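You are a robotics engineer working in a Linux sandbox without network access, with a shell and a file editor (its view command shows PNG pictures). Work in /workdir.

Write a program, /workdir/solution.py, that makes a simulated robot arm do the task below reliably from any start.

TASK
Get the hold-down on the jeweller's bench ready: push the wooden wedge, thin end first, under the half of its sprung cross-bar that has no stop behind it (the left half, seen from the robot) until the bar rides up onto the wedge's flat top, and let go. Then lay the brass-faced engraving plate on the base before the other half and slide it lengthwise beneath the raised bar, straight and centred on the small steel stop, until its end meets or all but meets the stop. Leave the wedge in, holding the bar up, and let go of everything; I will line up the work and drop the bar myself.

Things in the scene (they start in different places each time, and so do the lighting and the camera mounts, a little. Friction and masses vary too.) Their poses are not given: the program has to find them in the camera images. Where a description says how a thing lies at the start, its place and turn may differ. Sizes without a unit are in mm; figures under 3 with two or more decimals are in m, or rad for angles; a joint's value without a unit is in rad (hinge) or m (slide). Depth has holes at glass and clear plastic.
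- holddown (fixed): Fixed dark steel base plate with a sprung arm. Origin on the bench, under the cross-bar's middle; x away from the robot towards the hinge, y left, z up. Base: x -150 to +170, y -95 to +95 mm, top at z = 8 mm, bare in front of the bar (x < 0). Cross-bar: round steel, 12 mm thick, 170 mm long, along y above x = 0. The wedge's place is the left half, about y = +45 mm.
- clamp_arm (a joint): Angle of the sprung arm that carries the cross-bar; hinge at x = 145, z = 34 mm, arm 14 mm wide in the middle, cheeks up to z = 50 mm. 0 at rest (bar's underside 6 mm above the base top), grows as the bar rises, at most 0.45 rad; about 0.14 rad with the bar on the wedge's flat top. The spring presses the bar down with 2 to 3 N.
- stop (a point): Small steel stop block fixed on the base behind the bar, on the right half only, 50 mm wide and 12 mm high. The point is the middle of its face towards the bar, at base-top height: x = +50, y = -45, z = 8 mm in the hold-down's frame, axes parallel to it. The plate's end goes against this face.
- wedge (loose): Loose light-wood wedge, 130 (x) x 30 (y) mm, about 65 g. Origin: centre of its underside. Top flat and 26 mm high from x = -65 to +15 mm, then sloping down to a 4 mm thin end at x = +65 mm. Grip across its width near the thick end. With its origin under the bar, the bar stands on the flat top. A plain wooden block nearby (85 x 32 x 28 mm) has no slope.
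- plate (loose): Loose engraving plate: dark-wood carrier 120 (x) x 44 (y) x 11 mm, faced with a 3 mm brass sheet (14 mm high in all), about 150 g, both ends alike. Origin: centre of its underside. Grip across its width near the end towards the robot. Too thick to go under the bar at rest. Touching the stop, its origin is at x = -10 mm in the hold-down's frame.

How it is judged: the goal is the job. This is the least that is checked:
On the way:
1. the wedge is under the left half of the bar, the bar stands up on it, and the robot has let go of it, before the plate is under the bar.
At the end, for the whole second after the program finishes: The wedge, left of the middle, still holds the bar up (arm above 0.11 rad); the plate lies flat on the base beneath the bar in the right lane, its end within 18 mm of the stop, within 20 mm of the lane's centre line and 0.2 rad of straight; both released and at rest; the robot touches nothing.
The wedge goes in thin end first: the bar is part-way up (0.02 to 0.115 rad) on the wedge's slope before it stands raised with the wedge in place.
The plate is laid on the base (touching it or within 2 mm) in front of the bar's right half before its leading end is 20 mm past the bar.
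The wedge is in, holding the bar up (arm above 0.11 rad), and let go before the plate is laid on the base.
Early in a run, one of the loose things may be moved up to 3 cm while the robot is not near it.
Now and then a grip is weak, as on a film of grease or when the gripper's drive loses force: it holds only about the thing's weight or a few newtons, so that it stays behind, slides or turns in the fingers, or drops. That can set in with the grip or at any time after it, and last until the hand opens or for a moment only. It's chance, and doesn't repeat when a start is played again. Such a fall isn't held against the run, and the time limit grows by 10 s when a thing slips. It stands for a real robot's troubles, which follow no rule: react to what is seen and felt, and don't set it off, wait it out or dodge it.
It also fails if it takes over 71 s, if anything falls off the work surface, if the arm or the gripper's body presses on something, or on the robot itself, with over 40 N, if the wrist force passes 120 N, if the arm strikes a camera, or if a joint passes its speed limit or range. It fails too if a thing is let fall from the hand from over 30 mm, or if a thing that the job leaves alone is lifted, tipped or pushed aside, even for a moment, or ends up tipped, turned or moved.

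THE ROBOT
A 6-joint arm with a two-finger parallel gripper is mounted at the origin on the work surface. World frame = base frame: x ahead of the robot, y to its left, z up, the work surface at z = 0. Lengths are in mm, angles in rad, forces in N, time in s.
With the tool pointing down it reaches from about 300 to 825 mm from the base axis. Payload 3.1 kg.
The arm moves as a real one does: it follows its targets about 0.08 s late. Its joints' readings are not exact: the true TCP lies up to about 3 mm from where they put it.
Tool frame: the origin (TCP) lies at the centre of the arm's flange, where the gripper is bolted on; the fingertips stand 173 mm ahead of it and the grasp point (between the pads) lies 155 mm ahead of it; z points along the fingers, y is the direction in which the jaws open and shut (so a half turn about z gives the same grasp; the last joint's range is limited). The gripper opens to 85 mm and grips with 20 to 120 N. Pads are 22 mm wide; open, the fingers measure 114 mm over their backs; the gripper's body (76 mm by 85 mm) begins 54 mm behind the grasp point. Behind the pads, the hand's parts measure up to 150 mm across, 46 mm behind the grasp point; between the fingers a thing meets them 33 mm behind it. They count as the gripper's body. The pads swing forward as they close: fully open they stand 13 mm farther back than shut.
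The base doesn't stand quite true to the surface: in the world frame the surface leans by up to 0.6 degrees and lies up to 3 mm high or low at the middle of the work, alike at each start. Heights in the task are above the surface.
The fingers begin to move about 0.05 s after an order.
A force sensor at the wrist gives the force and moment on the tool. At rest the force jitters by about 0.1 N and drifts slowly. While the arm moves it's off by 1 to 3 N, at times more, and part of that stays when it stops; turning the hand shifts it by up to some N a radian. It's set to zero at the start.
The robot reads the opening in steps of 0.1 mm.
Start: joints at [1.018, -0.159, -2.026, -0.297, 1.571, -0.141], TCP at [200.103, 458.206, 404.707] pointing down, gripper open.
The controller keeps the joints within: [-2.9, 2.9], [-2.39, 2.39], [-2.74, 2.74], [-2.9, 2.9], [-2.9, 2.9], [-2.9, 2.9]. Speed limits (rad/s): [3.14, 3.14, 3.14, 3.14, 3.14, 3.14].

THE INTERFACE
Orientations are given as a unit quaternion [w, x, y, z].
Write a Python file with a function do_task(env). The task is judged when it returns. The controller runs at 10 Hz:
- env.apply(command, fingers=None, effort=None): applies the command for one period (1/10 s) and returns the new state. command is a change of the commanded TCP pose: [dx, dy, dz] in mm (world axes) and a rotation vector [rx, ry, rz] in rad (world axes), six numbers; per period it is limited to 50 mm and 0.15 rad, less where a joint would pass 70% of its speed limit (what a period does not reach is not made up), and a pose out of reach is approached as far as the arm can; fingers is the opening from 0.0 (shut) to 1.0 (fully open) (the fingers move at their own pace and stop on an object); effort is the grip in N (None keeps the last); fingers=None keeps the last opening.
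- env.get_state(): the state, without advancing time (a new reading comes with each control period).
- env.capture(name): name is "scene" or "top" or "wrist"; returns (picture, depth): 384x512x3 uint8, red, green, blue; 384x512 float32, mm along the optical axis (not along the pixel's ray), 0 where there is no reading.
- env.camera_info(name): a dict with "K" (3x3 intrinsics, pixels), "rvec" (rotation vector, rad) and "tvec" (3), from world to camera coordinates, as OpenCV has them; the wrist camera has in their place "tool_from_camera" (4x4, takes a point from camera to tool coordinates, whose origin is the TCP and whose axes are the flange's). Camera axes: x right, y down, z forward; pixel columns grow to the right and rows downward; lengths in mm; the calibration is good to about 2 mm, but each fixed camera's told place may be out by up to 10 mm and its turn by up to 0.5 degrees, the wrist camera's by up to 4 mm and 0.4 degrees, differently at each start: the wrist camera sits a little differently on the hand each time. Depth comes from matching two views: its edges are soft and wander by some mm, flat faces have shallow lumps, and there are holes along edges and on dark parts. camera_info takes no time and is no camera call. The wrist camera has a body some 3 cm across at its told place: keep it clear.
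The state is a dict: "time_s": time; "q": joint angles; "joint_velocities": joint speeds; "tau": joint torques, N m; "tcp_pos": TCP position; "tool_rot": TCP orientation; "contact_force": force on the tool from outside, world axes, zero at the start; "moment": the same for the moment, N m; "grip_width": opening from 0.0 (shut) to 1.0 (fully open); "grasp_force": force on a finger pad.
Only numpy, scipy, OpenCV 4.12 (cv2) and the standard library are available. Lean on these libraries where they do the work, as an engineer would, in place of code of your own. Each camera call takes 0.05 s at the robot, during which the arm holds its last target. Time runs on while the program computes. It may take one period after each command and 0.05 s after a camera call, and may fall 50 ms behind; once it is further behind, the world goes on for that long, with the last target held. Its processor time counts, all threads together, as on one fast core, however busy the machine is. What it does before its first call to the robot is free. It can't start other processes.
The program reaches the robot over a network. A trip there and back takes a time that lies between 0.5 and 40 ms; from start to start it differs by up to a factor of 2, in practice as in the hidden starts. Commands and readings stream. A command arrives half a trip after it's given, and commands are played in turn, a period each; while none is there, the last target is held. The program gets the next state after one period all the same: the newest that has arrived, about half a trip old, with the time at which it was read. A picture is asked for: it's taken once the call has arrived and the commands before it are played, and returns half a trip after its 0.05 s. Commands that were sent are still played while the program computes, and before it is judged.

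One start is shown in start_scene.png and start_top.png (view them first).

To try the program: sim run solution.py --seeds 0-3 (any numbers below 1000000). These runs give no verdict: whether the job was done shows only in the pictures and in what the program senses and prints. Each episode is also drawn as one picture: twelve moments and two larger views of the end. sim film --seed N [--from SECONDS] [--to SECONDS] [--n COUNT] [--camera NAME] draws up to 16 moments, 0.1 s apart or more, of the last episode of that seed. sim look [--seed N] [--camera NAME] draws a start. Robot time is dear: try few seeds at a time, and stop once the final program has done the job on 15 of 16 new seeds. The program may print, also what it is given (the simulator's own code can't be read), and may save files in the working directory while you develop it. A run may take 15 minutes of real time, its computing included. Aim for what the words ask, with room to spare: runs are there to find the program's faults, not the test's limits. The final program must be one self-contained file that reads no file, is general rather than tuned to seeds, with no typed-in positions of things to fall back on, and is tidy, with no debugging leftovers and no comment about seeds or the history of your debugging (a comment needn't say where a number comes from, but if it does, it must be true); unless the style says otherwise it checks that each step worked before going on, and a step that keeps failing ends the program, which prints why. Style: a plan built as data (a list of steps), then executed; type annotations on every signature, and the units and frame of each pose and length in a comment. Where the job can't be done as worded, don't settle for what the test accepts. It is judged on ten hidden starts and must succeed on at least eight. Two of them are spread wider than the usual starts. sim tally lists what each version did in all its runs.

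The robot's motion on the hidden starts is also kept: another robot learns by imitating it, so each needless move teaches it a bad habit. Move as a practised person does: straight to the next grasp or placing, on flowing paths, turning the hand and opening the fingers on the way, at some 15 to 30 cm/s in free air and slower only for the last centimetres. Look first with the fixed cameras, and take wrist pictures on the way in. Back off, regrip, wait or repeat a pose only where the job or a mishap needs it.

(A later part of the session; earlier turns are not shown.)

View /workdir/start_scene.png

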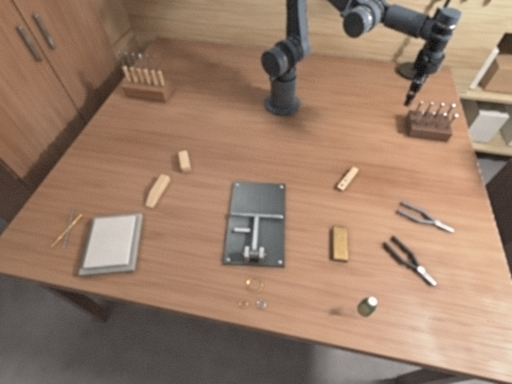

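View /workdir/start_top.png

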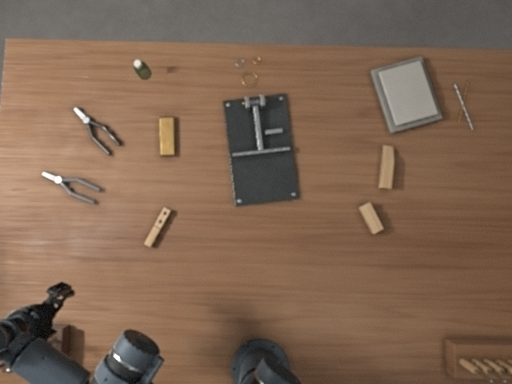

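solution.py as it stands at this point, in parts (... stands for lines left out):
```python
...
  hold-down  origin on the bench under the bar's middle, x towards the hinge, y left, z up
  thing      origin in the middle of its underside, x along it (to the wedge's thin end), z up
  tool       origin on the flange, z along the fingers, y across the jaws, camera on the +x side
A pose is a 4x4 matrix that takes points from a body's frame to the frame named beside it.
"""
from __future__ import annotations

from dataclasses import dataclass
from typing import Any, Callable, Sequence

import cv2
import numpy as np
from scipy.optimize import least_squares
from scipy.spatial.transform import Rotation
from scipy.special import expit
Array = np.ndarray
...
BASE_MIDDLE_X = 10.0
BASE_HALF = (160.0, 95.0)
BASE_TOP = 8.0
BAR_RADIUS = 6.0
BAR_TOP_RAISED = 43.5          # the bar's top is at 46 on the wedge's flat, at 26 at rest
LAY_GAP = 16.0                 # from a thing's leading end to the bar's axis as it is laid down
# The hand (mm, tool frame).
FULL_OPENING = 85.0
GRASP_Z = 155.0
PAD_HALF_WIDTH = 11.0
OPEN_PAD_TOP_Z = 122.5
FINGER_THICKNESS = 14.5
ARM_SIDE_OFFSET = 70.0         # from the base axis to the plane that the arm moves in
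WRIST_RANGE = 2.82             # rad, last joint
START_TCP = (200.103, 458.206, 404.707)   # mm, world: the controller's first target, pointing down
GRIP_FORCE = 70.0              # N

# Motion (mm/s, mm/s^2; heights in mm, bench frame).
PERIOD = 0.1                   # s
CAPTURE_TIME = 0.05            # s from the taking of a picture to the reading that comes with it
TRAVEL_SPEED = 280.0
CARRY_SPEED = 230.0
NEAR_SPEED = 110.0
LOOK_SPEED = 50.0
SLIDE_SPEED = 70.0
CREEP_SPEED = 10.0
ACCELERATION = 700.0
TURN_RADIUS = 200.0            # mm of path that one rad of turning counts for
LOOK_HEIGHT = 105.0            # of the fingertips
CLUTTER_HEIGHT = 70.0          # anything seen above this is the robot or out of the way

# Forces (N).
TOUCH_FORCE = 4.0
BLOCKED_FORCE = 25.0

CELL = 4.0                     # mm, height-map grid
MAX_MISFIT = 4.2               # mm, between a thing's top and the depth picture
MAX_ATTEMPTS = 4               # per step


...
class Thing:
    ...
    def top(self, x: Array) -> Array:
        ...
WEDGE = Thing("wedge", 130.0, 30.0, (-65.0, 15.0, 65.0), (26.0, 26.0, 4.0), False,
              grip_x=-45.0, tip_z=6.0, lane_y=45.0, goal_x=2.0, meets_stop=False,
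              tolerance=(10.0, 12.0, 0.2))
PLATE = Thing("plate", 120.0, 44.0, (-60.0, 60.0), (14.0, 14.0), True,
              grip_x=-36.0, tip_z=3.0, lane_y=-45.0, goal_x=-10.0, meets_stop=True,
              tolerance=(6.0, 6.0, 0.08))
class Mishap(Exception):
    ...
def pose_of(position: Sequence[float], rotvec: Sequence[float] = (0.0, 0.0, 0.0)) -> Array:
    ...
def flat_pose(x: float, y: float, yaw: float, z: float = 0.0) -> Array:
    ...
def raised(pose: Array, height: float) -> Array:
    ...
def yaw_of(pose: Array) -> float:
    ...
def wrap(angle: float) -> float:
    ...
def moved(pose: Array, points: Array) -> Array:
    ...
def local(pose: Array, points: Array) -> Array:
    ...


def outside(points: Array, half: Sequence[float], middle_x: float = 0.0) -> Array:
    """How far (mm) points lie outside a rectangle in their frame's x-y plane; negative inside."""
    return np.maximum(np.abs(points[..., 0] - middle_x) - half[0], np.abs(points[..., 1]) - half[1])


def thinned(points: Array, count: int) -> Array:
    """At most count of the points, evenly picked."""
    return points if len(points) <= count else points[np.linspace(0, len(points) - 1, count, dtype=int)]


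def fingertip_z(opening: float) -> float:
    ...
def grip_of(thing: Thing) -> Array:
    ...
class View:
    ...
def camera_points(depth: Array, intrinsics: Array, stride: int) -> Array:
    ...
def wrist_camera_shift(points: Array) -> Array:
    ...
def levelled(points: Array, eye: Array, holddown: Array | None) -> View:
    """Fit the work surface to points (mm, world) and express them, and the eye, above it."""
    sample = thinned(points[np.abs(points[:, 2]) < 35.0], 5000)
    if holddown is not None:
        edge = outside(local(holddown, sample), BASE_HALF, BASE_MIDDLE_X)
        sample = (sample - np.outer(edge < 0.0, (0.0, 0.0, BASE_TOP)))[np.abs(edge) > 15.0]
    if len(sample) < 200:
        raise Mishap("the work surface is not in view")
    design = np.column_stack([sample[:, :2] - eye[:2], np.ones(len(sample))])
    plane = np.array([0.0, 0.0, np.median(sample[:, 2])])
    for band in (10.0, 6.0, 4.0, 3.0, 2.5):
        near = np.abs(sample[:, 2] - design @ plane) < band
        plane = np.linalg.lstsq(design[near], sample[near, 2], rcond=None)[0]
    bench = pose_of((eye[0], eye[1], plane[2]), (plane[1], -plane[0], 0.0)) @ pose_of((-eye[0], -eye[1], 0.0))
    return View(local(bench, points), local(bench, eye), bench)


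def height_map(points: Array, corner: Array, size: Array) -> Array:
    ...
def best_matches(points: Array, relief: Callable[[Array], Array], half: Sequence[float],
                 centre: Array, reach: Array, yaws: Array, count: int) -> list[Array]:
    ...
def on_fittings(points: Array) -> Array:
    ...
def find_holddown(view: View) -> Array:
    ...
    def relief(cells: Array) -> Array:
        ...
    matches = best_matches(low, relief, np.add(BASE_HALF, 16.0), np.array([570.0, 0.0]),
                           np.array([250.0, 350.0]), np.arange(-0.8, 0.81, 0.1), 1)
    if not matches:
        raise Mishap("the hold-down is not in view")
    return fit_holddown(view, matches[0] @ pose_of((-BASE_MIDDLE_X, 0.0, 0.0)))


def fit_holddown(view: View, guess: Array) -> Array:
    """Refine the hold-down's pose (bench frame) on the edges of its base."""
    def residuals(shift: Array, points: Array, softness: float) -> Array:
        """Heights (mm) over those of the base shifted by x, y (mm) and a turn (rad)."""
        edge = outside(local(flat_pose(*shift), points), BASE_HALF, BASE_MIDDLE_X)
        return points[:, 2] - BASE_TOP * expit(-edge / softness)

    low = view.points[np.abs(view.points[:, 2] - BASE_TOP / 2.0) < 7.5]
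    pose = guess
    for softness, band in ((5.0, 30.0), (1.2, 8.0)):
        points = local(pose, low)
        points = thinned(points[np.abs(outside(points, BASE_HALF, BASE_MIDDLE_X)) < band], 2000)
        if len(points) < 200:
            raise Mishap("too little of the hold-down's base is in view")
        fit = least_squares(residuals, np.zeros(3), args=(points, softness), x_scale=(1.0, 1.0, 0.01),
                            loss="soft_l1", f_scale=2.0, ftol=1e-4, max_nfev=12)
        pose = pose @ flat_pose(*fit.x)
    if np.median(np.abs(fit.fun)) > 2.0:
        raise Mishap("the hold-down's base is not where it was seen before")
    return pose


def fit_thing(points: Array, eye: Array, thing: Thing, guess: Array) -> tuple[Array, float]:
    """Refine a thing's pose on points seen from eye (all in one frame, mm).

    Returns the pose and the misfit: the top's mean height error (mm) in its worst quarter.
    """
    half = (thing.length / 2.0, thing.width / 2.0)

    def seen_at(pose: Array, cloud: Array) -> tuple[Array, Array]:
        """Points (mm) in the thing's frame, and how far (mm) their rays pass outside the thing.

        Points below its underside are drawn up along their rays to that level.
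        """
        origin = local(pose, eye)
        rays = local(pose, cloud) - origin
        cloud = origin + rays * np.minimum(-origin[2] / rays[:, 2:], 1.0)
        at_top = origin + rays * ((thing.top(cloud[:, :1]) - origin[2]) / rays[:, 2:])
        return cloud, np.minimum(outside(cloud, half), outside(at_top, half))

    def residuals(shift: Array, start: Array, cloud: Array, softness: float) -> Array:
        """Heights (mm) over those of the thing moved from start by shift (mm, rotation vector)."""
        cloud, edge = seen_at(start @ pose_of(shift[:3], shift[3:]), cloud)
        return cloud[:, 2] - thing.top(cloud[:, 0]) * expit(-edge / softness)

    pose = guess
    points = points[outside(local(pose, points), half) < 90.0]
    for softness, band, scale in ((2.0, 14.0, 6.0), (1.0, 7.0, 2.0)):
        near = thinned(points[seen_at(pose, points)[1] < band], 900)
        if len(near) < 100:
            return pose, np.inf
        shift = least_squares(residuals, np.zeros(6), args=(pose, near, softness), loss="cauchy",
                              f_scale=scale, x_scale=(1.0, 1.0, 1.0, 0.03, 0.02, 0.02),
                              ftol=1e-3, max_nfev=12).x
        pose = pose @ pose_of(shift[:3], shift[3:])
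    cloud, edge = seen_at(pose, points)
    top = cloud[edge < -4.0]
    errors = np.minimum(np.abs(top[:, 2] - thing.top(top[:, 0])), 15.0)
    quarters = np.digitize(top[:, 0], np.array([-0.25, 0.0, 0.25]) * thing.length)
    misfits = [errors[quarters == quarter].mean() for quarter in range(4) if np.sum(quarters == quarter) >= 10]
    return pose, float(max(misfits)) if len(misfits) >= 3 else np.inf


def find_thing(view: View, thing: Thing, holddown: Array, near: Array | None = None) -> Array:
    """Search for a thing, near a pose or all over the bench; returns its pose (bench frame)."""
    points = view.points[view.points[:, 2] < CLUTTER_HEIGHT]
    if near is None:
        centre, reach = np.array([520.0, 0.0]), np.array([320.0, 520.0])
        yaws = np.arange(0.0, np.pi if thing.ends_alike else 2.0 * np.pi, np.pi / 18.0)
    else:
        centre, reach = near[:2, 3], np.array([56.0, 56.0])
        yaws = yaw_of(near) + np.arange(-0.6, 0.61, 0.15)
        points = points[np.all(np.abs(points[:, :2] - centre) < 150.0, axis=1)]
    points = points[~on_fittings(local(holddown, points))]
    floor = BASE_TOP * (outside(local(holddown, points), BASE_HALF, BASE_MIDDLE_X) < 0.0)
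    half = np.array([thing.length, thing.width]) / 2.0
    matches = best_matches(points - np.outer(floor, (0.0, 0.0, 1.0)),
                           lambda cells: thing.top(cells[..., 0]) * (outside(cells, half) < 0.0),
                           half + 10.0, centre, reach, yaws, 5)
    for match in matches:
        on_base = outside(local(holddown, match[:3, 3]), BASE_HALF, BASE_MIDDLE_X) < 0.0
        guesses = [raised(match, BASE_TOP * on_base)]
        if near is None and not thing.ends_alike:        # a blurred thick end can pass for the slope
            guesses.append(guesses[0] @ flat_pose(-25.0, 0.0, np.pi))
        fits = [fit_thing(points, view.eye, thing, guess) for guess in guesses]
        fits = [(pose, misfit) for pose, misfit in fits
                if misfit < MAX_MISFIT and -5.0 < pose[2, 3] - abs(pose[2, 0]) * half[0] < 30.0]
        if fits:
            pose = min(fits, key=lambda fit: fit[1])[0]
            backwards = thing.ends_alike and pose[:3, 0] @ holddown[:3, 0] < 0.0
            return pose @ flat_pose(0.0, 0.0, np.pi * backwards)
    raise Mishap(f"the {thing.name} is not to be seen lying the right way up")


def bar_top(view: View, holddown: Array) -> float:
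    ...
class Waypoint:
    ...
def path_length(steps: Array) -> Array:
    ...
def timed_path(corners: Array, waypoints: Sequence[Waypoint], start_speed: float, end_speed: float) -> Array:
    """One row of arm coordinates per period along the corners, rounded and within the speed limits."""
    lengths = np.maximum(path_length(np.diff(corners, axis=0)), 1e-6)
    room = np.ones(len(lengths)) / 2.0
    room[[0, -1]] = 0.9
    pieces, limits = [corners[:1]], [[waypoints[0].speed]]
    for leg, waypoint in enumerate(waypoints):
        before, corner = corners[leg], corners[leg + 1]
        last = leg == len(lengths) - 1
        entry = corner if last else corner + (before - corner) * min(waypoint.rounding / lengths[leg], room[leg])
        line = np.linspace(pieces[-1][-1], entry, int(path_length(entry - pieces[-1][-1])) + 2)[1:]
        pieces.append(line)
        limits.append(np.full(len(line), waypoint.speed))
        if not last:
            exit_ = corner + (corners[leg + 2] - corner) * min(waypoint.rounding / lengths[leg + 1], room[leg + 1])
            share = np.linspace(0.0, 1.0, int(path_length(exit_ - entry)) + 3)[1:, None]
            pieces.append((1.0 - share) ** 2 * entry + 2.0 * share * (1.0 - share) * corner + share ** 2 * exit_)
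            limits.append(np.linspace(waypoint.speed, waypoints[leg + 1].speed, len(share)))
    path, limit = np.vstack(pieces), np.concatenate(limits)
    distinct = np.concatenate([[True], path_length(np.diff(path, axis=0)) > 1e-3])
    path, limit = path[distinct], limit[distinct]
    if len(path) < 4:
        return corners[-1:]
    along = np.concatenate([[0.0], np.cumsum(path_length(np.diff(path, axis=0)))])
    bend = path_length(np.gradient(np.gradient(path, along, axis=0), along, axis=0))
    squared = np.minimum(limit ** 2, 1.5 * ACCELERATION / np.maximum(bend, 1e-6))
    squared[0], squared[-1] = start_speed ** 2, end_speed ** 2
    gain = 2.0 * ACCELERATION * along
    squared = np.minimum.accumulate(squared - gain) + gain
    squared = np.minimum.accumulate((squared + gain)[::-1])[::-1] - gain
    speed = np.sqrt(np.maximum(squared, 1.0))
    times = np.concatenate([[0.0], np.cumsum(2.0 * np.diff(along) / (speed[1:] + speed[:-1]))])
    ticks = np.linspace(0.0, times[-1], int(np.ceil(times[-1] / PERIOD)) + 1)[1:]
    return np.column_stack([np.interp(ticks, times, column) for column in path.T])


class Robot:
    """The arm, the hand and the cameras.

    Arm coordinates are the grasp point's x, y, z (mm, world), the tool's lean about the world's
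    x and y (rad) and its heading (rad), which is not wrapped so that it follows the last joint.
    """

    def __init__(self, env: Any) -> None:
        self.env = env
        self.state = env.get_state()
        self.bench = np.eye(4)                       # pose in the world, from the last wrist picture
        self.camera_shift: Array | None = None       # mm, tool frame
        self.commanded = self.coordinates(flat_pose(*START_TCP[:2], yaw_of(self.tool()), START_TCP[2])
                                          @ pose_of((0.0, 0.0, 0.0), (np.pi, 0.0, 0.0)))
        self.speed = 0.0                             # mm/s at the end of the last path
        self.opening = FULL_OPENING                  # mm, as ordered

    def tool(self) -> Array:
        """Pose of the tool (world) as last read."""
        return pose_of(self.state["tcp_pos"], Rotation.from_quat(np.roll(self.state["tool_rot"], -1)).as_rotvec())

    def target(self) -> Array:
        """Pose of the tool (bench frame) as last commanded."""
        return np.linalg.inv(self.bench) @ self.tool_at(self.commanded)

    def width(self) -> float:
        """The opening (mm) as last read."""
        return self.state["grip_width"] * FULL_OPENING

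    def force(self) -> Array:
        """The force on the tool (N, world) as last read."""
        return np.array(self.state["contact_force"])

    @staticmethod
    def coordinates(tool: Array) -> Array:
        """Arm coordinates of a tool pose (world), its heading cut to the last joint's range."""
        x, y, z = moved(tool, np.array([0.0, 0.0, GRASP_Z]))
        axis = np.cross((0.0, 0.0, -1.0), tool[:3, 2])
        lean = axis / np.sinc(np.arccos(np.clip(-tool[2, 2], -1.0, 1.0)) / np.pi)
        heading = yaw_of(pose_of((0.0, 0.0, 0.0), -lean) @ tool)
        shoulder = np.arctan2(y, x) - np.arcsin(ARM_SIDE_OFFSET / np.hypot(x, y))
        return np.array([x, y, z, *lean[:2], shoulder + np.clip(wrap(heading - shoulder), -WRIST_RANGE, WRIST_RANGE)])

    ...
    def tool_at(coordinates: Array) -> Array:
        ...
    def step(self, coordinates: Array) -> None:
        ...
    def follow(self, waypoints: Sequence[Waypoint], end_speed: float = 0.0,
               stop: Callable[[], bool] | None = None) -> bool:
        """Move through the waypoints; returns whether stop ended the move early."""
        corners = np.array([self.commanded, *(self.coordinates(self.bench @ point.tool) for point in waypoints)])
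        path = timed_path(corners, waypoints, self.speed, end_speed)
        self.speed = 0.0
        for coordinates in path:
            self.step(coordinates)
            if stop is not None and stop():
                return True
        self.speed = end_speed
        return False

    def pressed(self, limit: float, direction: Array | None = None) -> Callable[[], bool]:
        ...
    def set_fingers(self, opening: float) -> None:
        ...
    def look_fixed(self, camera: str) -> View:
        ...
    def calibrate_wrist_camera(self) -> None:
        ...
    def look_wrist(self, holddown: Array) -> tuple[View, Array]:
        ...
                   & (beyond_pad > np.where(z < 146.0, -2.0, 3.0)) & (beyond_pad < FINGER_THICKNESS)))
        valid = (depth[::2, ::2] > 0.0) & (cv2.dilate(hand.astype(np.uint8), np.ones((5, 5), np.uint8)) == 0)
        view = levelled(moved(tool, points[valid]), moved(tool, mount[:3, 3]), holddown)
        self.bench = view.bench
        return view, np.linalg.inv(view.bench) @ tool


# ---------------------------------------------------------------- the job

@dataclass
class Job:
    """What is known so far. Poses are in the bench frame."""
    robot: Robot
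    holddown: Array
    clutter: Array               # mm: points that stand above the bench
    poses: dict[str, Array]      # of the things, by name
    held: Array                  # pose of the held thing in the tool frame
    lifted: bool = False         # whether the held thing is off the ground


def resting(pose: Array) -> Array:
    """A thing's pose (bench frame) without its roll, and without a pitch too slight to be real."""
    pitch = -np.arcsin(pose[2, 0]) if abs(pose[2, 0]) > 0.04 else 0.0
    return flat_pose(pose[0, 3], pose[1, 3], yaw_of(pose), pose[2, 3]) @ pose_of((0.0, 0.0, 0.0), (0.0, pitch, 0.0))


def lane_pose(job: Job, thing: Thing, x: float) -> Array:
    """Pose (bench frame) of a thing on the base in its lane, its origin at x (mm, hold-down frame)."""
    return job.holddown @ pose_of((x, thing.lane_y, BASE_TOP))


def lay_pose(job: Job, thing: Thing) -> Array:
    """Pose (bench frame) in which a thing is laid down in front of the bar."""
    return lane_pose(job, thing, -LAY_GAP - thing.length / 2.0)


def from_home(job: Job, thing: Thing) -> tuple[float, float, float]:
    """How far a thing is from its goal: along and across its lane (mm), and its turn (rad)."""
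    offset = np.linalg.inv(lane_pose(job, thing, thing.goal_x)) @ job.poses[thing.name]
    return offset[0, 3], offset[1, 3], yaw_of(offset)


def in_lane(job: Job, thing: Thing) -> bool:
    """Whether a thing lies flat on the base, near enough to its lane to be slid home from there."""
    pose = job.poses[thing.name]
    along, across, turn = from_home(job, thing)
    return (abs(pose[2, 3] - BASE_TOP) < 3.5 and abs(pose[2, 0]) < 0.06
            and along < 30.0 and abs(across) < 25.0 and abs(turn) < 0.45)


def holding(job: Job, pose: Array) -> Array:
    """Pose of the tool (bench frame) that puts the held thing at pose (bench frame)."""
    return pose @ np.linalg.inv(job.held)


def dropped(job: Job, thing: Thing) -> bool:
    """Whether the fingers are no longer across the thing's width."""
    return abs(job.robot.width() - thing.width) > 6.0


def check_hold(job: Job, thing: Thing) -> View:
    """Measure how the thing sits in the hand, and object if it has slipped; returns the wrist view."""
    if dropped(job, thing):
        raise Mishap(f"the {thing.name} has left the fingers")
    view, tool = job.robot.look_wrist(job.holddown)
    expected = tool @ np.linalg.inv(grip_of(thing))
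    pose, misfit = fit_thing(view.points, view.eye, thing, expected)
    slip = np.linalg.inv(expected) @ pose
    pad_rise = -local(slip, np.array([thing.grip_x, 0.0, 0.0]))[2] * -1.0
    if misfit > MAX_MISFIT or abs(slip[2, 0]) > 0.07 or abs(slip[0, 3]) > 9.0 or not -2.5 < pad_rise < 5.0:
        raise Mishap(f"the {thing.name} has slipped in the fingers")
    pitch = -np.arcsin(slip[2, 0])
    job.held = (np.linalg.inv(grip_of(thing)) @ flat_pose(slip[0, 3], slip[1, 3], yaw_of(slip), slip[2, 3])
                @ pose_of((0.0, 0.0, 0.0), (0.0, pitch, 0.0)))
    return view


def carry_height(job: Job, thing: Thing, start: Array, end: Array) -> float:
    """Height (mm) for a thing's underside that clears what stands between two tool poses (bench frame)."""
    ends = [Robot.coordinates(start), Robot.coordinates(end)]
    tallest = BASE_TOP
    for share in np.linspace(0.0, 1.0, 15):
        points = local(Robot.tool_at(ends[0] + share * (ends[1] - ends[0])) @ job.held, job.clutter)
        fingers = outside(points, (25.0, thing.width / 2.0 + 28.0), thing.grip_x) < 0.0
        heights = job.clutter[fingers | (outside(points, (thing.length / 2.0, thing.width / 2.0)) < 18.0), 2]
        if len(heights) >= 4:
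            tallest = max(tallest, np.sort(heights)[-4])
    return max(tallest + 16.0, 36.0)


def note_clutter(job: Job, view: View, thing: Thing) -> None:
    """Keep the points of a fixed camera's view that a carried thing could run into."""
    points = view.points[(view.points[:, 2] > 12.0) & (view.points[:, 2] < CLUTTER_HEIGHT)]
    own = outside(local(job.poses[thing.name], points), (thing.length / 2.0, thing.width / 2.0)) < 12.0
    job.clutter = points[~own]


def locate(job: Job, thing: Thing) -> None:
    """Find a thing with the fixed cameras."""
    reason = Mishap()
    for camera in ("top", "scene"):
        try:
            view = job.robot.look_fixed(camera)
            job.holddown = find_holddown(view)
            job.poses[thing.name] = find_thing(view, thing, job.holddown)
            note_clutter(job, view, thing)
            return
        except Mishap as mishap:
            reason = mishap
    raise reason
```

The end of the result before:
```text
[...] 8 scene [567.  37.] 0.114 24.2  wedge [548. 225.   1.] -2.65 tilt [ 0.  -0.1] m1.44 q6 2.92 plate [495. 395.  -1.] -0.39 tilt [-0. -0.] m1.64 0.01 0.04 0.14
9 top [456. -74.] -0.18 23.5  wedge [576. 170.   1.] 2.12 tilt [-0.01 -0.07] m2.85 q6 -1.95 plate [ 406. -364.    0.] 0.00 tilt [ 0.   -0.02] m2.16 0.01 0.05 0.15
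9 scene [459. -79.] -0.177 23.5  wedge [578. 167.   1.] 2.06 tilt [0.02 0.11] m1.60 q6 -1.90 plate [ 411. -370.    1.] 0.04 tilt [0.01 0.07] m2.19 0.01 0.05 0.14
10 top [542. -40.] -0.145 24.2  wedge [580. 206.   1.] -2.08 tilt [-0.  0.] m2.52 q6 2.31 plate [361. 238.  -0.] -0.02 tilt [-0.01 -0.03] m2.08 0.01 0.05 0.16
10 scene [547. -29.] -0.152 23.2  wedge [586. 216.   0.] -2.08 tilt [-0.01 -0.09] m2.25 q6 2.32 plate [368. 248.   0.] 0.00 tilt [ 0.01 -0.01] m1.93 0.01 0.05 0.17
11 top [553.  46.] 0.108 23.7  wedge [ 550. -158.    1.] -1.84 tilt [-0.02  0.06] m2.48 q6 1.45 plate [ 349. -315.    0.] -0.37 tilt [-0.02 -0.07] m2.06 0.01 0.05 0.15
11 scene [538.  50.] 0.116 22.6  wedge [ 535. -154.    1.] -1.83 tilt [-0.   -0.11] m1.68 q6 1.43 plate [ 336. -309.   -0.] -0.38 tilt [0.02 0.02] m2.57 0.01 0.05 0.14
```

```bash
cd /workdir; python3 - <<'E'
s=open('solution.py').read()
s=s[:s.index("# ---------------------------------------------------------------- the job")]
# hold-down fit along rays
a=s.index("def fit_holddown");b=s.index("def fit_thing")
s=s[:a]+'''def fit_holddown(view: View, guess: Array) -> Array:
    """Refine the hold-down's pose (bench frame) on the edges of its base."""
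    def residuals(shift: Array, points: Array, eye: Array, softness: float) -> Array:
        """Heights (mm) over those of the base shifted by x, y (mm) and a turn (rad)."""
        at_top = points + (eye - points) * (BASE_TOP - points[:, 2:]) / (eye[2] - points[:, 2:])
        shifted = flat_pose(*shift)
        edge = np.minimum(off_base(shifted, points), off_base(shifted, at_top))
        return points[:, 2] - BASE_TOP * expit(-edge / softness)

    low = view.points[np.abs(view.points[:, 2] - BASE_TOP / 2.0) < 7.5]
    pose = guess
    for softness, band in ((5.0, 30.0), (1.2, 8.0)):
        points = local(pose, thinned(low[np.abs(off_base(pose, low)) < band], 1500))
        if len(points) < 200:
            raise Mishap("too little of the hold-down's base is in view")
        fit = least_squares(residuals, np.zeros(3), args=(points, local(pose, view.eye), softness),
                            x_scale=(1.0, 1.0, 0.01), loss="soft_l1", f_scale=2.0, ftol=1e-4, max_nfev=12)
        pose = pose @ flat_pose(*fit.x)
    if np.median(np.abs(fit.fun)) > 2.5:
        raise Mishap("the hold-down's base is not where it was seen before")
    return pose


'''+s[b:]
s=s.replace('''def thinned(''','''def off_base(holddown: Array, points: Array) -> Array:
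    """How far (mm) points lie outside the base of a hold-down whose pose is given in their frame."""
    return outside(local(holddown, points), BASE_HALF, BASE_MIDDLE_X)


def thinned(''')
s=s.replace("outside(local(holddown, sample), BASE_HALF, BASE_MIDDLE_X)","off_base(holddown, sample)")
s=s.replace("outside(local(holddown, points), BASE_HALF, BASE_MIDDLE_X) < 0.0","off_base(holddown, points) < 0.0")
s=s.replace("outside(local(holddown, match[:3, 3]), BASE_HALF, BASE_MIDDLE_X)","off_base(holddown, match[:3, 3])")
s=s.replace('''    def coordinates(tool: Array) -> Array:
        """Arm coordinates of a tool pose (world), its heading cut to the last joint's range."""''','''    def coordinates(tool: Array, coming_from: float | None = None) -> Array:
        """Arm coordinates of a tool pose (world), its heading cut to the last joint's range.

        A heading close to coming_from (rad) is never reached the long way round.
        """''')
s=s.replace('''        return np.array([x, y, z, *lean[:2], shoulder + np.clip(wrap(heading - shoulder), -WRIST_RANGE, WRIST_RANGE)])''','''        twist = wrap(heading - shoulder)
        if coming_from is not None and abs(wrap(heading - coming_from)) < 0.5:
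            twist = coming_from + wrap(heading - coming_from) - shoulder
        return np.array([x, y, z, *lean[:2], shoulder + np.clip(twist, -WRIST_RANGE, WRIST_RANGE)])''')
s=s.replace('''        corners = np.array([self.commanded, *(self.coordinates(self.bench @ point.tool) for point in waypoints)])
        path = timed_path(corners,''','''        corners = [self.commanded]
        for waypoint in waypoints:
            corners.append(self.coordinates(self.bench @ waypoint.tool, corners[-1][5]))
        path = timed_path(np.array(corners),''')
s=s.replace("WRIST_RANGE = 2.82","WRIST_RANGE = 2.86")
s=s.replace("LOOK_HEIGHT = 105.0 ","MIN_RADIUS = 340.0             # from the base axis, that free moves keep to\nLOOK_HEIGHT = 100.0 ")
s=s.replace("CREEP_SPEED = 10.0","LOWER_SPEED = 25.0\nCREEP_SPEED = 10.0")
s=s.replace("TOUCH_FORCE = 4.0\nBLOCKED_FORCE = 25.0","TOUCH_FORCE = 3.5\nBUMP_FORCE = 15.0\nBLOCKED_FORCE = 25.0")
s=s.replace("from dataclasses import dataclass","from dataclasses import dataclass, field")
s+='''# ---------------------------------------------------------------- the job

@dataclass
class Job:
    """What is known so far. Poses and points are in the bench frame unless it says otherwise."""
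    robot: Robot
    holddown: Array = field(default_factory=lambda: np.eye(4))
    poses: dict[str, Array] = field(default_factory=dict)       # of the things, as last seen
    clutter: Array = field(default_factory=lambda: np.empty((0, 3)))   # mm: what stands in the way
    view: View | None = None                                    # in which a thing was last seen
    grip: Array = field(default_factory=lambda: np.eye(4))      # the tool in the thing's frame, as gripped
    held: Array = field(default_factory=lambda: np.eye(4))      # the thing in the tool frame, as last seen
    refuge: Array | None = None      # tool pose that would set the held thing down; None if it is down


def lane_pose(job: Job, thing: Thing, x: float) -> Array:
    """Pose (bench frame) of a thing on the base in its lane, its origin at x (mm, hold-down frame)."""
    return job.holddown @ pose_of((x, thing.lane_y, BASE_TOP))


def holding_in_lane(job: Job, thing: Thing, x: float | None = None) -> Array:
    """Tool pose (bench frame) that has the held thing at x (mm) in its lane, or just before the bar."""
    return lane_pose(job, thing, -LAY_GAP - thing.length / 2.0 if x is None else x) @ np.linalg.inv(job.held)


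def from_home(job: Job, thing: Thing) -> tuple[float, float, float]:
    """How far a thing was last seen from its goal: along and across its lane (mm), and its turn (rad)."""
    offset = np.linalg.inv(lane_pose(job, thing, thing.goal_x)) @ job.poses[thing.name]
    return offset[0, 3], offset[1, 3], yaw_of(offset)


def lies_on_base(job: Job, thing: Thing) -> bool:
    """Whether a thing was last seen lying flat on the base."""
    pose = job.poses[thing.name]
    return bool(abs(pose[2, 3] - BASE_TOP) < 3.5 and abs(pose[2, 0]) < 0.05)


def in_lane(job: Job, thing: Thing) -> bool:
    """Whether a thing lies near enough to its lane to be slid home from where it is."""
    along, across, turn = from_home(job, thing)
    return lies_on_base(job, thing) and along < 30.0 and abs(across) < 25.0 and abs(turn) < 0.45


def unrolled(pose: Array, least_pitch: float = 0.0) -> Array:
    """A thing's pose without its roll, and without its pitch if that is under least_pitch (rad)."""
    pitch = -np.arcsin(pose[2, 0])
    return (flat_pose(pose[0, 3], pose[1, 3], yaw_of(pose), pose[2, 3])
            @ pose_of((0.0, 0.0, 0.0), (0.0, pitch if abs(pitch) >= least_pitch else 0.0, 0.0)))


def at_height(tool: Array, height: float) -> Array:
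    """The tool pose (bench frame) moved up or down so that the fingertips are at height (mm)."""
    return raised(tool, height - moved(tool, np.array([0.0, 0.0, fingertip_z(50.0)]))[2])


def standing(view: View) -> Array:
    """The points (mm, bench frame) of a view that a carried thing could run into."""
    return view.points[(view.points[:, 2] > 18.0) & (view.points[:, 2] < CLUTTER_HEIGHT)]


def lost(job: Job, thing: Thing) -> bool:
    """Whether the fingers are not shut across the thing's width."""
    return not -6.0 < job.robot.width() - thing.width < 9.0


def check_hold(job: Job, thing: Thing) -> View:
    """Measure how the thing sits in the hand and object if it has slipped; returns the wrist view."""
    if lost(job, thing):
        raise Mishap(f"the {thing.name} has left the fingers")
    view, tool = job.robot.look_wrist(job.holddown)
    expected = tool @ np.linalg.inv(job.grip)
    pose, misfit = fit_thing(view.points, view.eye, thing, expected)
    slip = np.linalg.inv(expected) @ pose
    along, _, up = moved(slip, job.grip[:3, 3] * (1.0, 0.0, 0.0)) - job.grip[:3, 3] * (1.0, 0.0, 0.0)
    if misfit > MAX_MISFIT or abs(slip[2, 0]) > 0.06 or abs(along) > 9.0 or not -4.0 < up < 3.0:
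        raise Mishap(f"the {thing.name} has slipped in the fingers")
    job.held = np.linalg.inv(job.grip) @ unrolled(slip)
    return view


def carry_height(job: Job, thing: Thing, start: Array, end: Array) -> float:
    """Height (mm) for a thing's underside that clears what stands between two tool poses (bench frame)."""
    half = (thing.length / 2.0, thing.width / 2.0)
    clutter = job.clutter[outside(local(job.poses[thing.name], job.clutter), half) > 10.0]
    height = 42.0
    for coordinates in np.linspace(Robot.coordinates(start, job.robot.commanded[5]), Robot.coordinates(end), 15):
        beneath = clutter[outside(local(Robot.tool_at(coordinates) @ job.held, clutter), half) < 25.0, 2]
        if len(beneath) >= 8:
            height = max(height, np.sort(beneath)[-8] + 14.0)
    return height


def choose_grip(view: View, thing: Thing, pose: Array) -> tuple[Array, float]:
    """The tool's pose (thing frame) and an opening (mm) at which the fingers clear the thing's neighbours."""
    points = local(pose, view.points[view.points[:, 2] < CLUTTER_HEIGHT])
    beside = np.abs(points[:, 1]) - thing.width / 2.0
    options = []
    for gap in (13.0, 6.0):
        for shift in (0.0, 14.0):
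            under = points[(np.abs(points[:, 0] - thing.grip_x - shift) < PAD_HALF_WIDTH + 3.0)
                           & (beside > 7.0) & (beside < gap + FINGER_THICKNESS), 2]
            rise = np.percentile(under, 90) - thing.tip_z if len(under) > 10 else 0.0
            options.append((rise + 1.5 if rise > 1.0 else 0.0, -gap, shift))
    rise, gap, shift = min(options)
    rise = min(rise, thing.profile_z[0] - thing.tip_z - 4.5)
    return pose_of((shift, 0.0, rise)) @ grip_of(thing), thing.width - 2.0 * gap


def search(job: Job, thing: Thing) -> None:
    """Find the hold-down and a thing anywhere on the bench with the fixed cameras."""
    for camera in ("top", "scene"):
        view = job.robot.look_fixed(camera)
        try:
            job.holddown = find_holddown(view)
            job.poses[thing.name] = find_thing(view, thing, job.holddown)
        except Mishap:
            continue
        return
    raise Mishap(f"no camera sees the hold-down and the {thing.name} lying the right way up")


def survey(job: Job, _: Thing) -> None:
    """Find the hold-down and both things from above."""
    job.robot.calibrate_wrist_camera()
    view = job.robot.look_fixed("top")
    job.clutter = standing(view)
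    try:
        job.holddown = find_holddown(view)
        for thing in (WEDGE, PLATE):
            job.poses[thing.name] = find_thing(view, thing, job.holddown)
    except Mishap:
        for thing in (WEDGE, PLATE):
            search(job, thing)


def hover(job: Job, thing: Thing) -> None:
    """Bring the open hand in an arch to where the wrist camera has the thing in view."""
    robot, pose = job.robot, job.poses[thing.name]
    here = robot.target()
    goal = at_height(flat_pose(pose[0, 3], pose[1, 3], yaw_of(pose)) @ grip_of(thing), LOOK_HEIGHT)
    start, stride = here[:2, 3], goal[:2, 3] - here[:2, 3]
    far = np.linalg.norm(stride) > 100.0
    top = LOOK_HEIGHT + 25.0 * far
    waypoints = []
    if at_height(here, 70.0)[2, 3] > here[2, 3]:
        waypoints.append(Waypoint(at_height(here, top), TRAVEL_SPEED, 70.0))
    if far:
        share = float(np.clip(-(start @ stride) / (stride @ stride), 0.0, 1.0))
        radius = np.linalg.norm(start + share * stride)
        if radius < MIN_RADIUS and 0.15 < share < 0.85:
            ends = Robot.coordinates(waypoints[0].tool if waypoints else here), Robot.coordinates(raised(goal, 25.0))
            middle = ends[0] + share * (ends[1] - ends[0])
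            middle[:2] *= (2.0 * MIN_RADIUS - radius) / radius
            waypoints.append(Waypoint(Robot.tool_at(middle), TRAVEL_SPEED, 200.0))
        waypoints.append(Waypoint(at_height(goal, top), TRAVEL_SPEED, 70.0))
    robot.follow([*waypoints, Waypoint(goal, TRAVEL_SPEED)], NEAR_SPEED * far)


def sight(job: Job, thing: Thing) -> None:
    """Find a thing with the wrist camera near where it is expected, and the hold-down if it is below."""
    job.view, tool = job.robot.look_wrist(job.holddown)
    if off_base(job.holddown, tool[:3, 3]) < 40.0 and job.view.eye[2] > 200.0:
        job.holddown = fit_holddown(job.view, job.holddown)
    job.poses[thing.name] = find_thing(job.view, thing, job.holddown, job.poses[thing.name])


def approach(job: Job, thing: Thing) -> None:
    """Come in over the thing and see it from close by; if it is elsewhere, find it and go there."""
    hover(job, thing)
    try:
        sight(job, thing)
    except Mishap:
        try:
            job.poses[thing.name] = find_thing(job.robot.look_wrist(job.holddown)[0], thing, job.holddown)
        except Mishap:
            search(job, thing)
        hover(job, thing)
        sight(job, thing)


def grip(job: Job, thing: Thing) -> None:
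    """Come down on the thing and shut the fingers across it."""
    robot = job.robot
    pose = unrolled(job.poses[thing.name], 0.035)
    job.grip, robot.opening = choose_grip(job.view, thing, pose)
    job.held = np.linalg.inv(job.grip)
    tool = pose @ job.grip
    clearance = min(45.0, float(np.linalg.norm(tool[:3, 3] - robot.target()[:3, 3])) / 2.0)
    if robot.follow([Waypoint(raised(tool, clearance), CARRY_SPEED, 20.0), Waypoint(tool, NEAR_SPEED)],
                    stop=robot.pressed(BUMP_FORCE)):
        raise Mishap(f"the fingers met something on the way down to the {thing.name}")
    robot.set_fingers(0.0)
    if lost(job, thing):
        raise Mishap(f"the fingers shut to {robot.width():.0f} mm, which is not the {thing.name}'s width")


def carry(job: Job, thing: Thing) -> None:
    """Lift the thing, see that it has come along, and bring it over its lane in front of the bar."""
    if in_lane(job, thing):
        return
    robot = job.robot
    job.refuge = start = robot.target()
    end = holding_in_lane(job, thing)
    height = carry_height(job, thing, start, end)
    bumped = robot.pressed(BUMP_FORCE)
    checked = False

    def in_trouble() -> bool:
        """Watch the grip and the force, and look at the thing once as it clears the ground."""
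        nonlocal checked
        if not checked and robot.target()[2, 3] > start[2, 3] + 22.0:
            checked = True
            check_hold(job, thing)
        return lost(job, thing) or bumped()

    lift = max(height - job.poses[thing.name][2, 3], 30.0)
    if robot.follow([Waypoint(raised(start, lift), CARRY_SPEED, 25.0),
                     Waypoint(raised(end, height - BASE_TOP), CARRY_SPEED, 30.0),
                     Waypoint(raised(end, 20.0), NEAR_SPEED)], LOOK_SPEED, in_trouble):
        raise Mishap(f"the {thing.name} " + ("has left the fingers" if lost(job, thing) else "ran into something"))


def lay(job: Job, thing: Thing) -> None:
    """Line the carried thing up by sight and lower it until the base is felt."""
    if job.refuge is None:
        return
    robot = job.robot
    job.refuge = holding_in_lane(job, thing)
    job.holddown = fit_holddown(check_hold(job, thing), job.holddown)
    job.refuge = tool = holding_in_lane(job, thing)
    robot.follow([Waypoint(raised(tool, 7.0), NEAR_SPEED, 5.0), Waypoint(raised(tool, 2.0), LOOK_SPEED)], CREEP_SPEED)
    touched = robot.follow([Waypoint(raised(tool, -3.5), CREEP_SPEED)], CREEP_SPEED,
                           robot.pressed(TOUCH_FORCE, np.array([0.0, 0.0, 1.0])))
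    job.refuge = None
    job.poses[thing.name] = tool @ job.held
    if not touched:
        raise Mishap(f"the base was not felt under the {thing.name}")
    robot.commanded = robot.commanded + (0.0, 0.0, 0.0, 0.0, 0.0, 0.0)


def slide(job: Job, thing: Thing) -> None:
    """Slide the thing along its lane under the bar; the plate goes on until the stop is felt."""
    robot = job.robot
    start = from_home(job, thing)[0] + thing.goal_x
    end = thing.goal_x - 3.0 * thing.meets_stop
    rise = robot.target()[2, 3] - holding_in_lane(job, thing, start)[2, 3] + 0.8

    def tool_at(x: float) -> Array:
        """Tool pose (bench frame) with the thing at x (mm) in its lane, just easing its press on the base."""
        return raised(holding_in_lane(job, thing, x), rise)

    blocked = robot.pressed(BLOCKED_FORCE)
    stopped = robot.follow([Waypoint(tool_at(start + (end - start) * 0.12), SLIDE_SPEED, 4.0),
                            Waypoint(tool_at(end), SLIDE_SPEED)], CREEP_SPEED * thing.meets_stop,
                           lambda: lost(job, thing) or blocked())
    if thing.meets_stop and not stopped:
        robot.follow([Waypoint(tool_at(thing.goal_x + 3.0), CREEP_SPEED)], CREEP_SPEED,
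                     robot.pressed(TOUCH_FORCE, -job.holddown[:3, 0]))
    job.poses[thing.name] = robot.target() @ job.held
    if stopped:
        raise Mishap(f"the {thing.name} " + ("has left the fingers" if lost(job, thing) else "is blocked"))


def confirm(job: Job, thing: Thing) -> None:
    """See that the thing is home and the bar is up."""
    sight(job, thing)
    along, across, turn = from_home(job, thing)
    if not lies_on_base(job, thing) or np.any(np.abs([along, across, turn]) > thing.tolerance):
        raise Mishap(f"the {thing.name} is {along:+.0f} mm along, {across:+.0f} mm across "
                     f"and {turn:+.2f} rad from its place")
    if bar_top(job.view, job.holddown) < BAR_TOP_RAISED:
        raise Mishap("the bar is not up")


def release(job: Job, thing: Thing) -> None:
    """Let go of the thing and see that it is home."""
    job.robot.set_fingers(thing.width + 22.0)
    confirm(job, thing)
    points = standing(job.view)
    job.clutter = np.vstack([job.clutter, thinned(points[off_base(job.holddown, points) < 0.0], 1500)])


def withdraw(job: Job, _: Thing) -> None:
    """Take the hand up and clear of the work."""
    job.robot.follow([Waypoint(at_height(job.robot.target(), LOOK_HEIGHT), CARRY_SPEED)])


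def recover(job: Job, thing: Thing) -> Action:
    """After a mishap, set down whatever is held and open the hand; returns the action to go on with."""
    robot = job.robot
    robot.speed = 0.0
    if job.refuge is not None:
        if robot.width() > 8.0:
            above = raised(job.refuge, robot.target()[2, 3] - job.refuge[2, 3])
            robot.follow([Waypoint(above, NEAR_SPEED, 10.0), Waypoint(job.refuge, LOWER_SPEED)],
                         stop=robot.pressed(BUMP_FORCE, np.array([0.0, 0.0, 1.0])))
        job.poses[thing.name] = robot.target() @ job.held
        job.refuge = None
    if robot.opening == 0.0:
        robot.set_fingers(thing.width + 26.0)
    try:
        sight(job, thing)
    except Mishap:
        return approach
    offset = np.linalg.inv(robot.target()) @ job.poses[thing.name] @ grip_of(thing)
    between_fingers = np.all(np.abs(offset[:3, 3]) < (60.0, 8.0, 12.0)) and abs(yaw_of(offset)) < 0.35
    return grip if between_fingers else approach


# ---------------------------------------------------------------- the plan

Action = Callable[[Job, Thing], None]


@dataclass(frozen=True)
class Step:
    """One step of the plan; its action raises Mishap if it did not work."""
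    what: str
    action: Action
    thing: Thing


PLAN = [
    Step("survey the bench", survey, WEDGE),
    Step("come in over the wedge", approach, WEDGE),
    Step("grip the wedge near its thick end", grip, WEDGE),
    Step("carry the wedge to the left lane", carry, WEDGE),
    Step("lay the wedge before the bar", lay, WEDGE),
    Step("push the wedge under the bar", slide, WEDGE),
    Step("let go of the wedge", release, WEDGE),
    Step("come in over the plate", approach, PLATE),
    Step("grip the plate near its near end", grip, PLATE),
    Step("carry the plate to the right lane", carry, PLATE),
    Step("lay the plate before the bar", lay, PLATE),
    Step("slide the plate up to the stop", slide, PLATE),
    Step("let go of the plate", release, PLATE),
    Step("take the hand away", withdraw, PLATE),
    Step("see that the wedge is still home", confirm, WEDGE),
    Step("see that the plate is still home", confirm, PLATE),
]


def execute(plan: Sequence[Step], job: Job) -> bool:
    """Run the plan, going back to pick a thing up again after a mishap; returns whether it got through."""
    failures = [0] * len(plan)
    index = 0
    while index < len(plan):
        step = plan[index]
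        try:
            step.action(job, step.thing)
            index += 1
        except Mishap as mishap:
            failures[index] += 1
            print(f"{job.robot.state['time_s']:.1f} s: could not {step.what}: {mishap}")
            if failures[index] >= MAX_ATTEMPTS:
                print(f"Giving up: that step has failed {MAX_ATTEMPTS} times.")
                return False
            if step.action is not survey:
                action = recover(job, step.thing)
                index = [(other.action, other.thing) for other in plan].index((action, step.thing))
    return True


def do_task(env: Any) -> None:
    """Get the hold-down ready."""
    job = Job(Robot(env))
    if execute(PLAN, job):
        print("Done: the wedge holds the bar up and the plate lies at the stop.")
'''
s=s.replace("    robot.commanded = robot.commanded + (0.0, 0.0, 0.0, 0.0, 0.0, 0.0)\n","")
open('solution.py','w').write(s)
E
cat > dev.txt <<'E'

# ---- development wrapper
import pickle, time, os
np.set_printoptions(suppress=True,linewidth=200,precision=2)
def do_task(env):
    r=Robot(env); job=Job(r); log=[]; caps=[]; cur=['']
    class Spy:
        def __getattr__(s,n): return getattr(env,n)
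        def capture(s,n):
            c=env.capture(n); caps.append((n,cur[0],c,env.camera_info(n),env.get_state())); return c
    r.env=Spy()
    st=r.step
    def step(c):
        if 'inject' in globals(): inject(job,cur[0],c)
        st(c); log.append((cur[0],c.copy(),r.coordinates(r.tool(),c[5]),r.state))
    r.step=step
    g=globals(); ch=g['check_hold']
    def chk(job,th):
        v=ch(job,th); d=job.grip@job.held
        print('   hold',d[:3,3],round(yaw_of(d),3),round(-d[2,0],3)); return v
    g['check_hold']=chk
    class Plan(list):
        def __getitem__(s,i):
            x=list.__getitem__(s,i)
            if cur[0] and job.poses:
                th=s.last.thing; p=job.poses[th.name]
                if s.last.action in (survey,approach,release,confirm,lay):
                    print(f"{r.state['time_s']:.1f} {cur[0]}: at",p[:3,3],round(yaw_of(p),2),'home',np.array(from_home(job,th)),'hd',job.holddown[:2,3],round(yaw_of(job.holddown),3),'bar',round(bar_top(job.view,job.holddown),1) if job.view else '')
            cur[0]=x.action.__name__+' '+x.thing.name; s.last=x; return x
    try: print('RESULT',execute(Plan(PLAN),job),'plate',np.array(from_home(job,PLATE)))
    finally:
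        name=f"/workdir/logs/{int(job.holddown[0,3])}_{int(job.holddown[1,3])}.pkl"; print(name,'min grasp force', min([l[3]['grasp_force'] for l in log if l[0].split()[0] in('carry','lay','slide')] or [0]))
        pickle.dump((log,caps),open(name,'wb'))
E
cat > mk.sh <<'E'
cat solution.py dev.txt $1 > dev.py
E
cat > show.py <<'E'
import pickle,sys,numpy as np
np.set_printoptions(suppress=True,linewidth=200)
log,caps=pickle.load(open(sys.argv[1],'rb'));a,b=float(sys.argv[2]),float(sys.argv[3])
for n,c,m,s in log:
    if a<=s['time_s']<=b: print(f"{s['time_s']:.2f} {n:14s}",c[:3].round(1),round(c[5],2),(m-c)[:3].round(1),'F',np.round(s['contact_force'],1),np.round(s['moment'],2),round(s['grip_width']*85,1),round(s['grasp_force']),round(s['q'][5],2),round(s['q'][2],2))
E
mkdir -p logs; sh mk.sh; sim run dev.py --seeds 0-1
```

```text
seed 0: ran (17.07 s, 0.36 s of it while the program computed)
  peaks (forces smoothed over 0.04 s; joint_speed as a share of its limit): {'wrist_N': 25.11, 'joint_speed': 0.32}
  printed:
    0.0 survey wedge: at [620.2  278.45   0.24] -0.9 home [ 22.92 175.95  -0.7 ] hd [551.74  66.9 ] -0.201 bar 
    2.4 approach wedge: at [609.01 276.47   0.42] -0.91 home [ 12.35 171.77  -0.71] hd [551.74  66.9 ] -0.201 bar 8.8
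       hold [ 0.28 -0.4   0.01] 0.013 -0.001
       hold [0.18 0.19 0.08] 0.018 0.002
    5.9 lay wedge: at [473.58 124.66   8.  ] -0.21 home [-83.   0.  -0.] hd [543.37  63.7 ] -0.211 bar 24.9
    7.5 release wedge: at [552.76 113.82   8.33] -0.22 home [-3.3   5.98 -0.01] hd [543.37  63.7 ] -0.211 bar 45.3
    9.4 approach plate: at [ 541.68 -198.43   -0.06] -0.13 home [  63.2  -211.69    0.08] hd [543.37  63.7 ] -0.211 bar 44.6
       hold [ 0.18  0.26 -1.6 ] 0.019 0.005
       hold [-0.41  0.64 -1.56] 0.008 0.005
    13.2 lay plate: at [460.84  35.68   8.  ] -0.2 home [-66.   0.  -0.] hd [544.39  64.33] -0.204 bar 44.3
    14.8 release plate: at [527.5   23.45   7.91] -0.21 home [ 1.75  1.54 -0.  ] hd [544.39  64.33] -0.204 bar 45.3
    15.6 confirm wedge: at [553.93 115.32   8.53] -0.23 home [-2.51  5.93 -0.02] hd [543.82  65.4 ] -0.21 bar 45.5
    RESULT True plate [1.03 0.76 0.  ]
    /workdir/logs/543_65.pkl min grasp force 71.31220936775208
seed 1: ran (16.93 s, 0.32 s of it while the program computed)
  peaks (forces smoothed over 0.04 s; joint_speed as a share of its limit): {'wrist_N': 28.17, 'joint_speed': 0.41}
  printed:
    0.0 survey wedge: at [315.14 323.99  -0.47] 1.86 home [-186.61  174.71    1.68] hd [535.54 140.21] 0.177 bar 
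    1.7 approach wedge: at [321.62 307.28   0.34] 1.83 home [-183.17  157.12    1.65] hd [535.54 140.21] 0.177 bar 0.0
       hold [ 0.77  0.09 -1.27] 0.011 -0.004
       hold [ 1.02  0.02 -1.33] -0.001 -0.002
    5.8 lay wedge: at [453.6  153.47   8.  ] 0.17 home [-83.   0.  -0.] hd [540.97 122.6 ] 0.167 bar 0.0
    7.5 release wedge: at [534.43 171.19   8.16] 0.17 home [-0.34  4.    0.01] hd [540.97 122.6 ] 0.167 bar 45.2
    9.1 approach plate: at [553.03 360.76  -0.15] -0.09 home [ 61.6  277.81  -0.25] hd [540.97 122.6 ] 0.167 bar 16.7
       hold [-1.34  0.77 -0.57] 0.033 0.003
       hold [-1.33  1.01 -0.45] 0.026 0.005
    13.1 lay plate: at [475.04  66.46   8.  ] 0.17 home [-66.   0.   0.] hd [542.44 123.55] 0.168 bar 16.9
    14.7 release plate: at [542.2   78.06   7.91] 0.17 home [ 2.15  0.19 -0.  ] hd [542.44 123.55] 0.168 bar 45.3
    15.5 confirm wedge: at [534.24 172.04   8.49] 0.17 home [-2.06  3.4   0.  ] hd [542.11 124.28] 0.162 bar 45.3
    RESULT True plate [ 1.01 -0.77  0.  ]
    /workdir/logs/541_124.pkl min grasp force 71.075224801898
seed 0 drawn, picture: /workdir/pics/film_15_0.png
seed 1 drawn, picture: /workdir/pics/film_15_1.png
2 run
```

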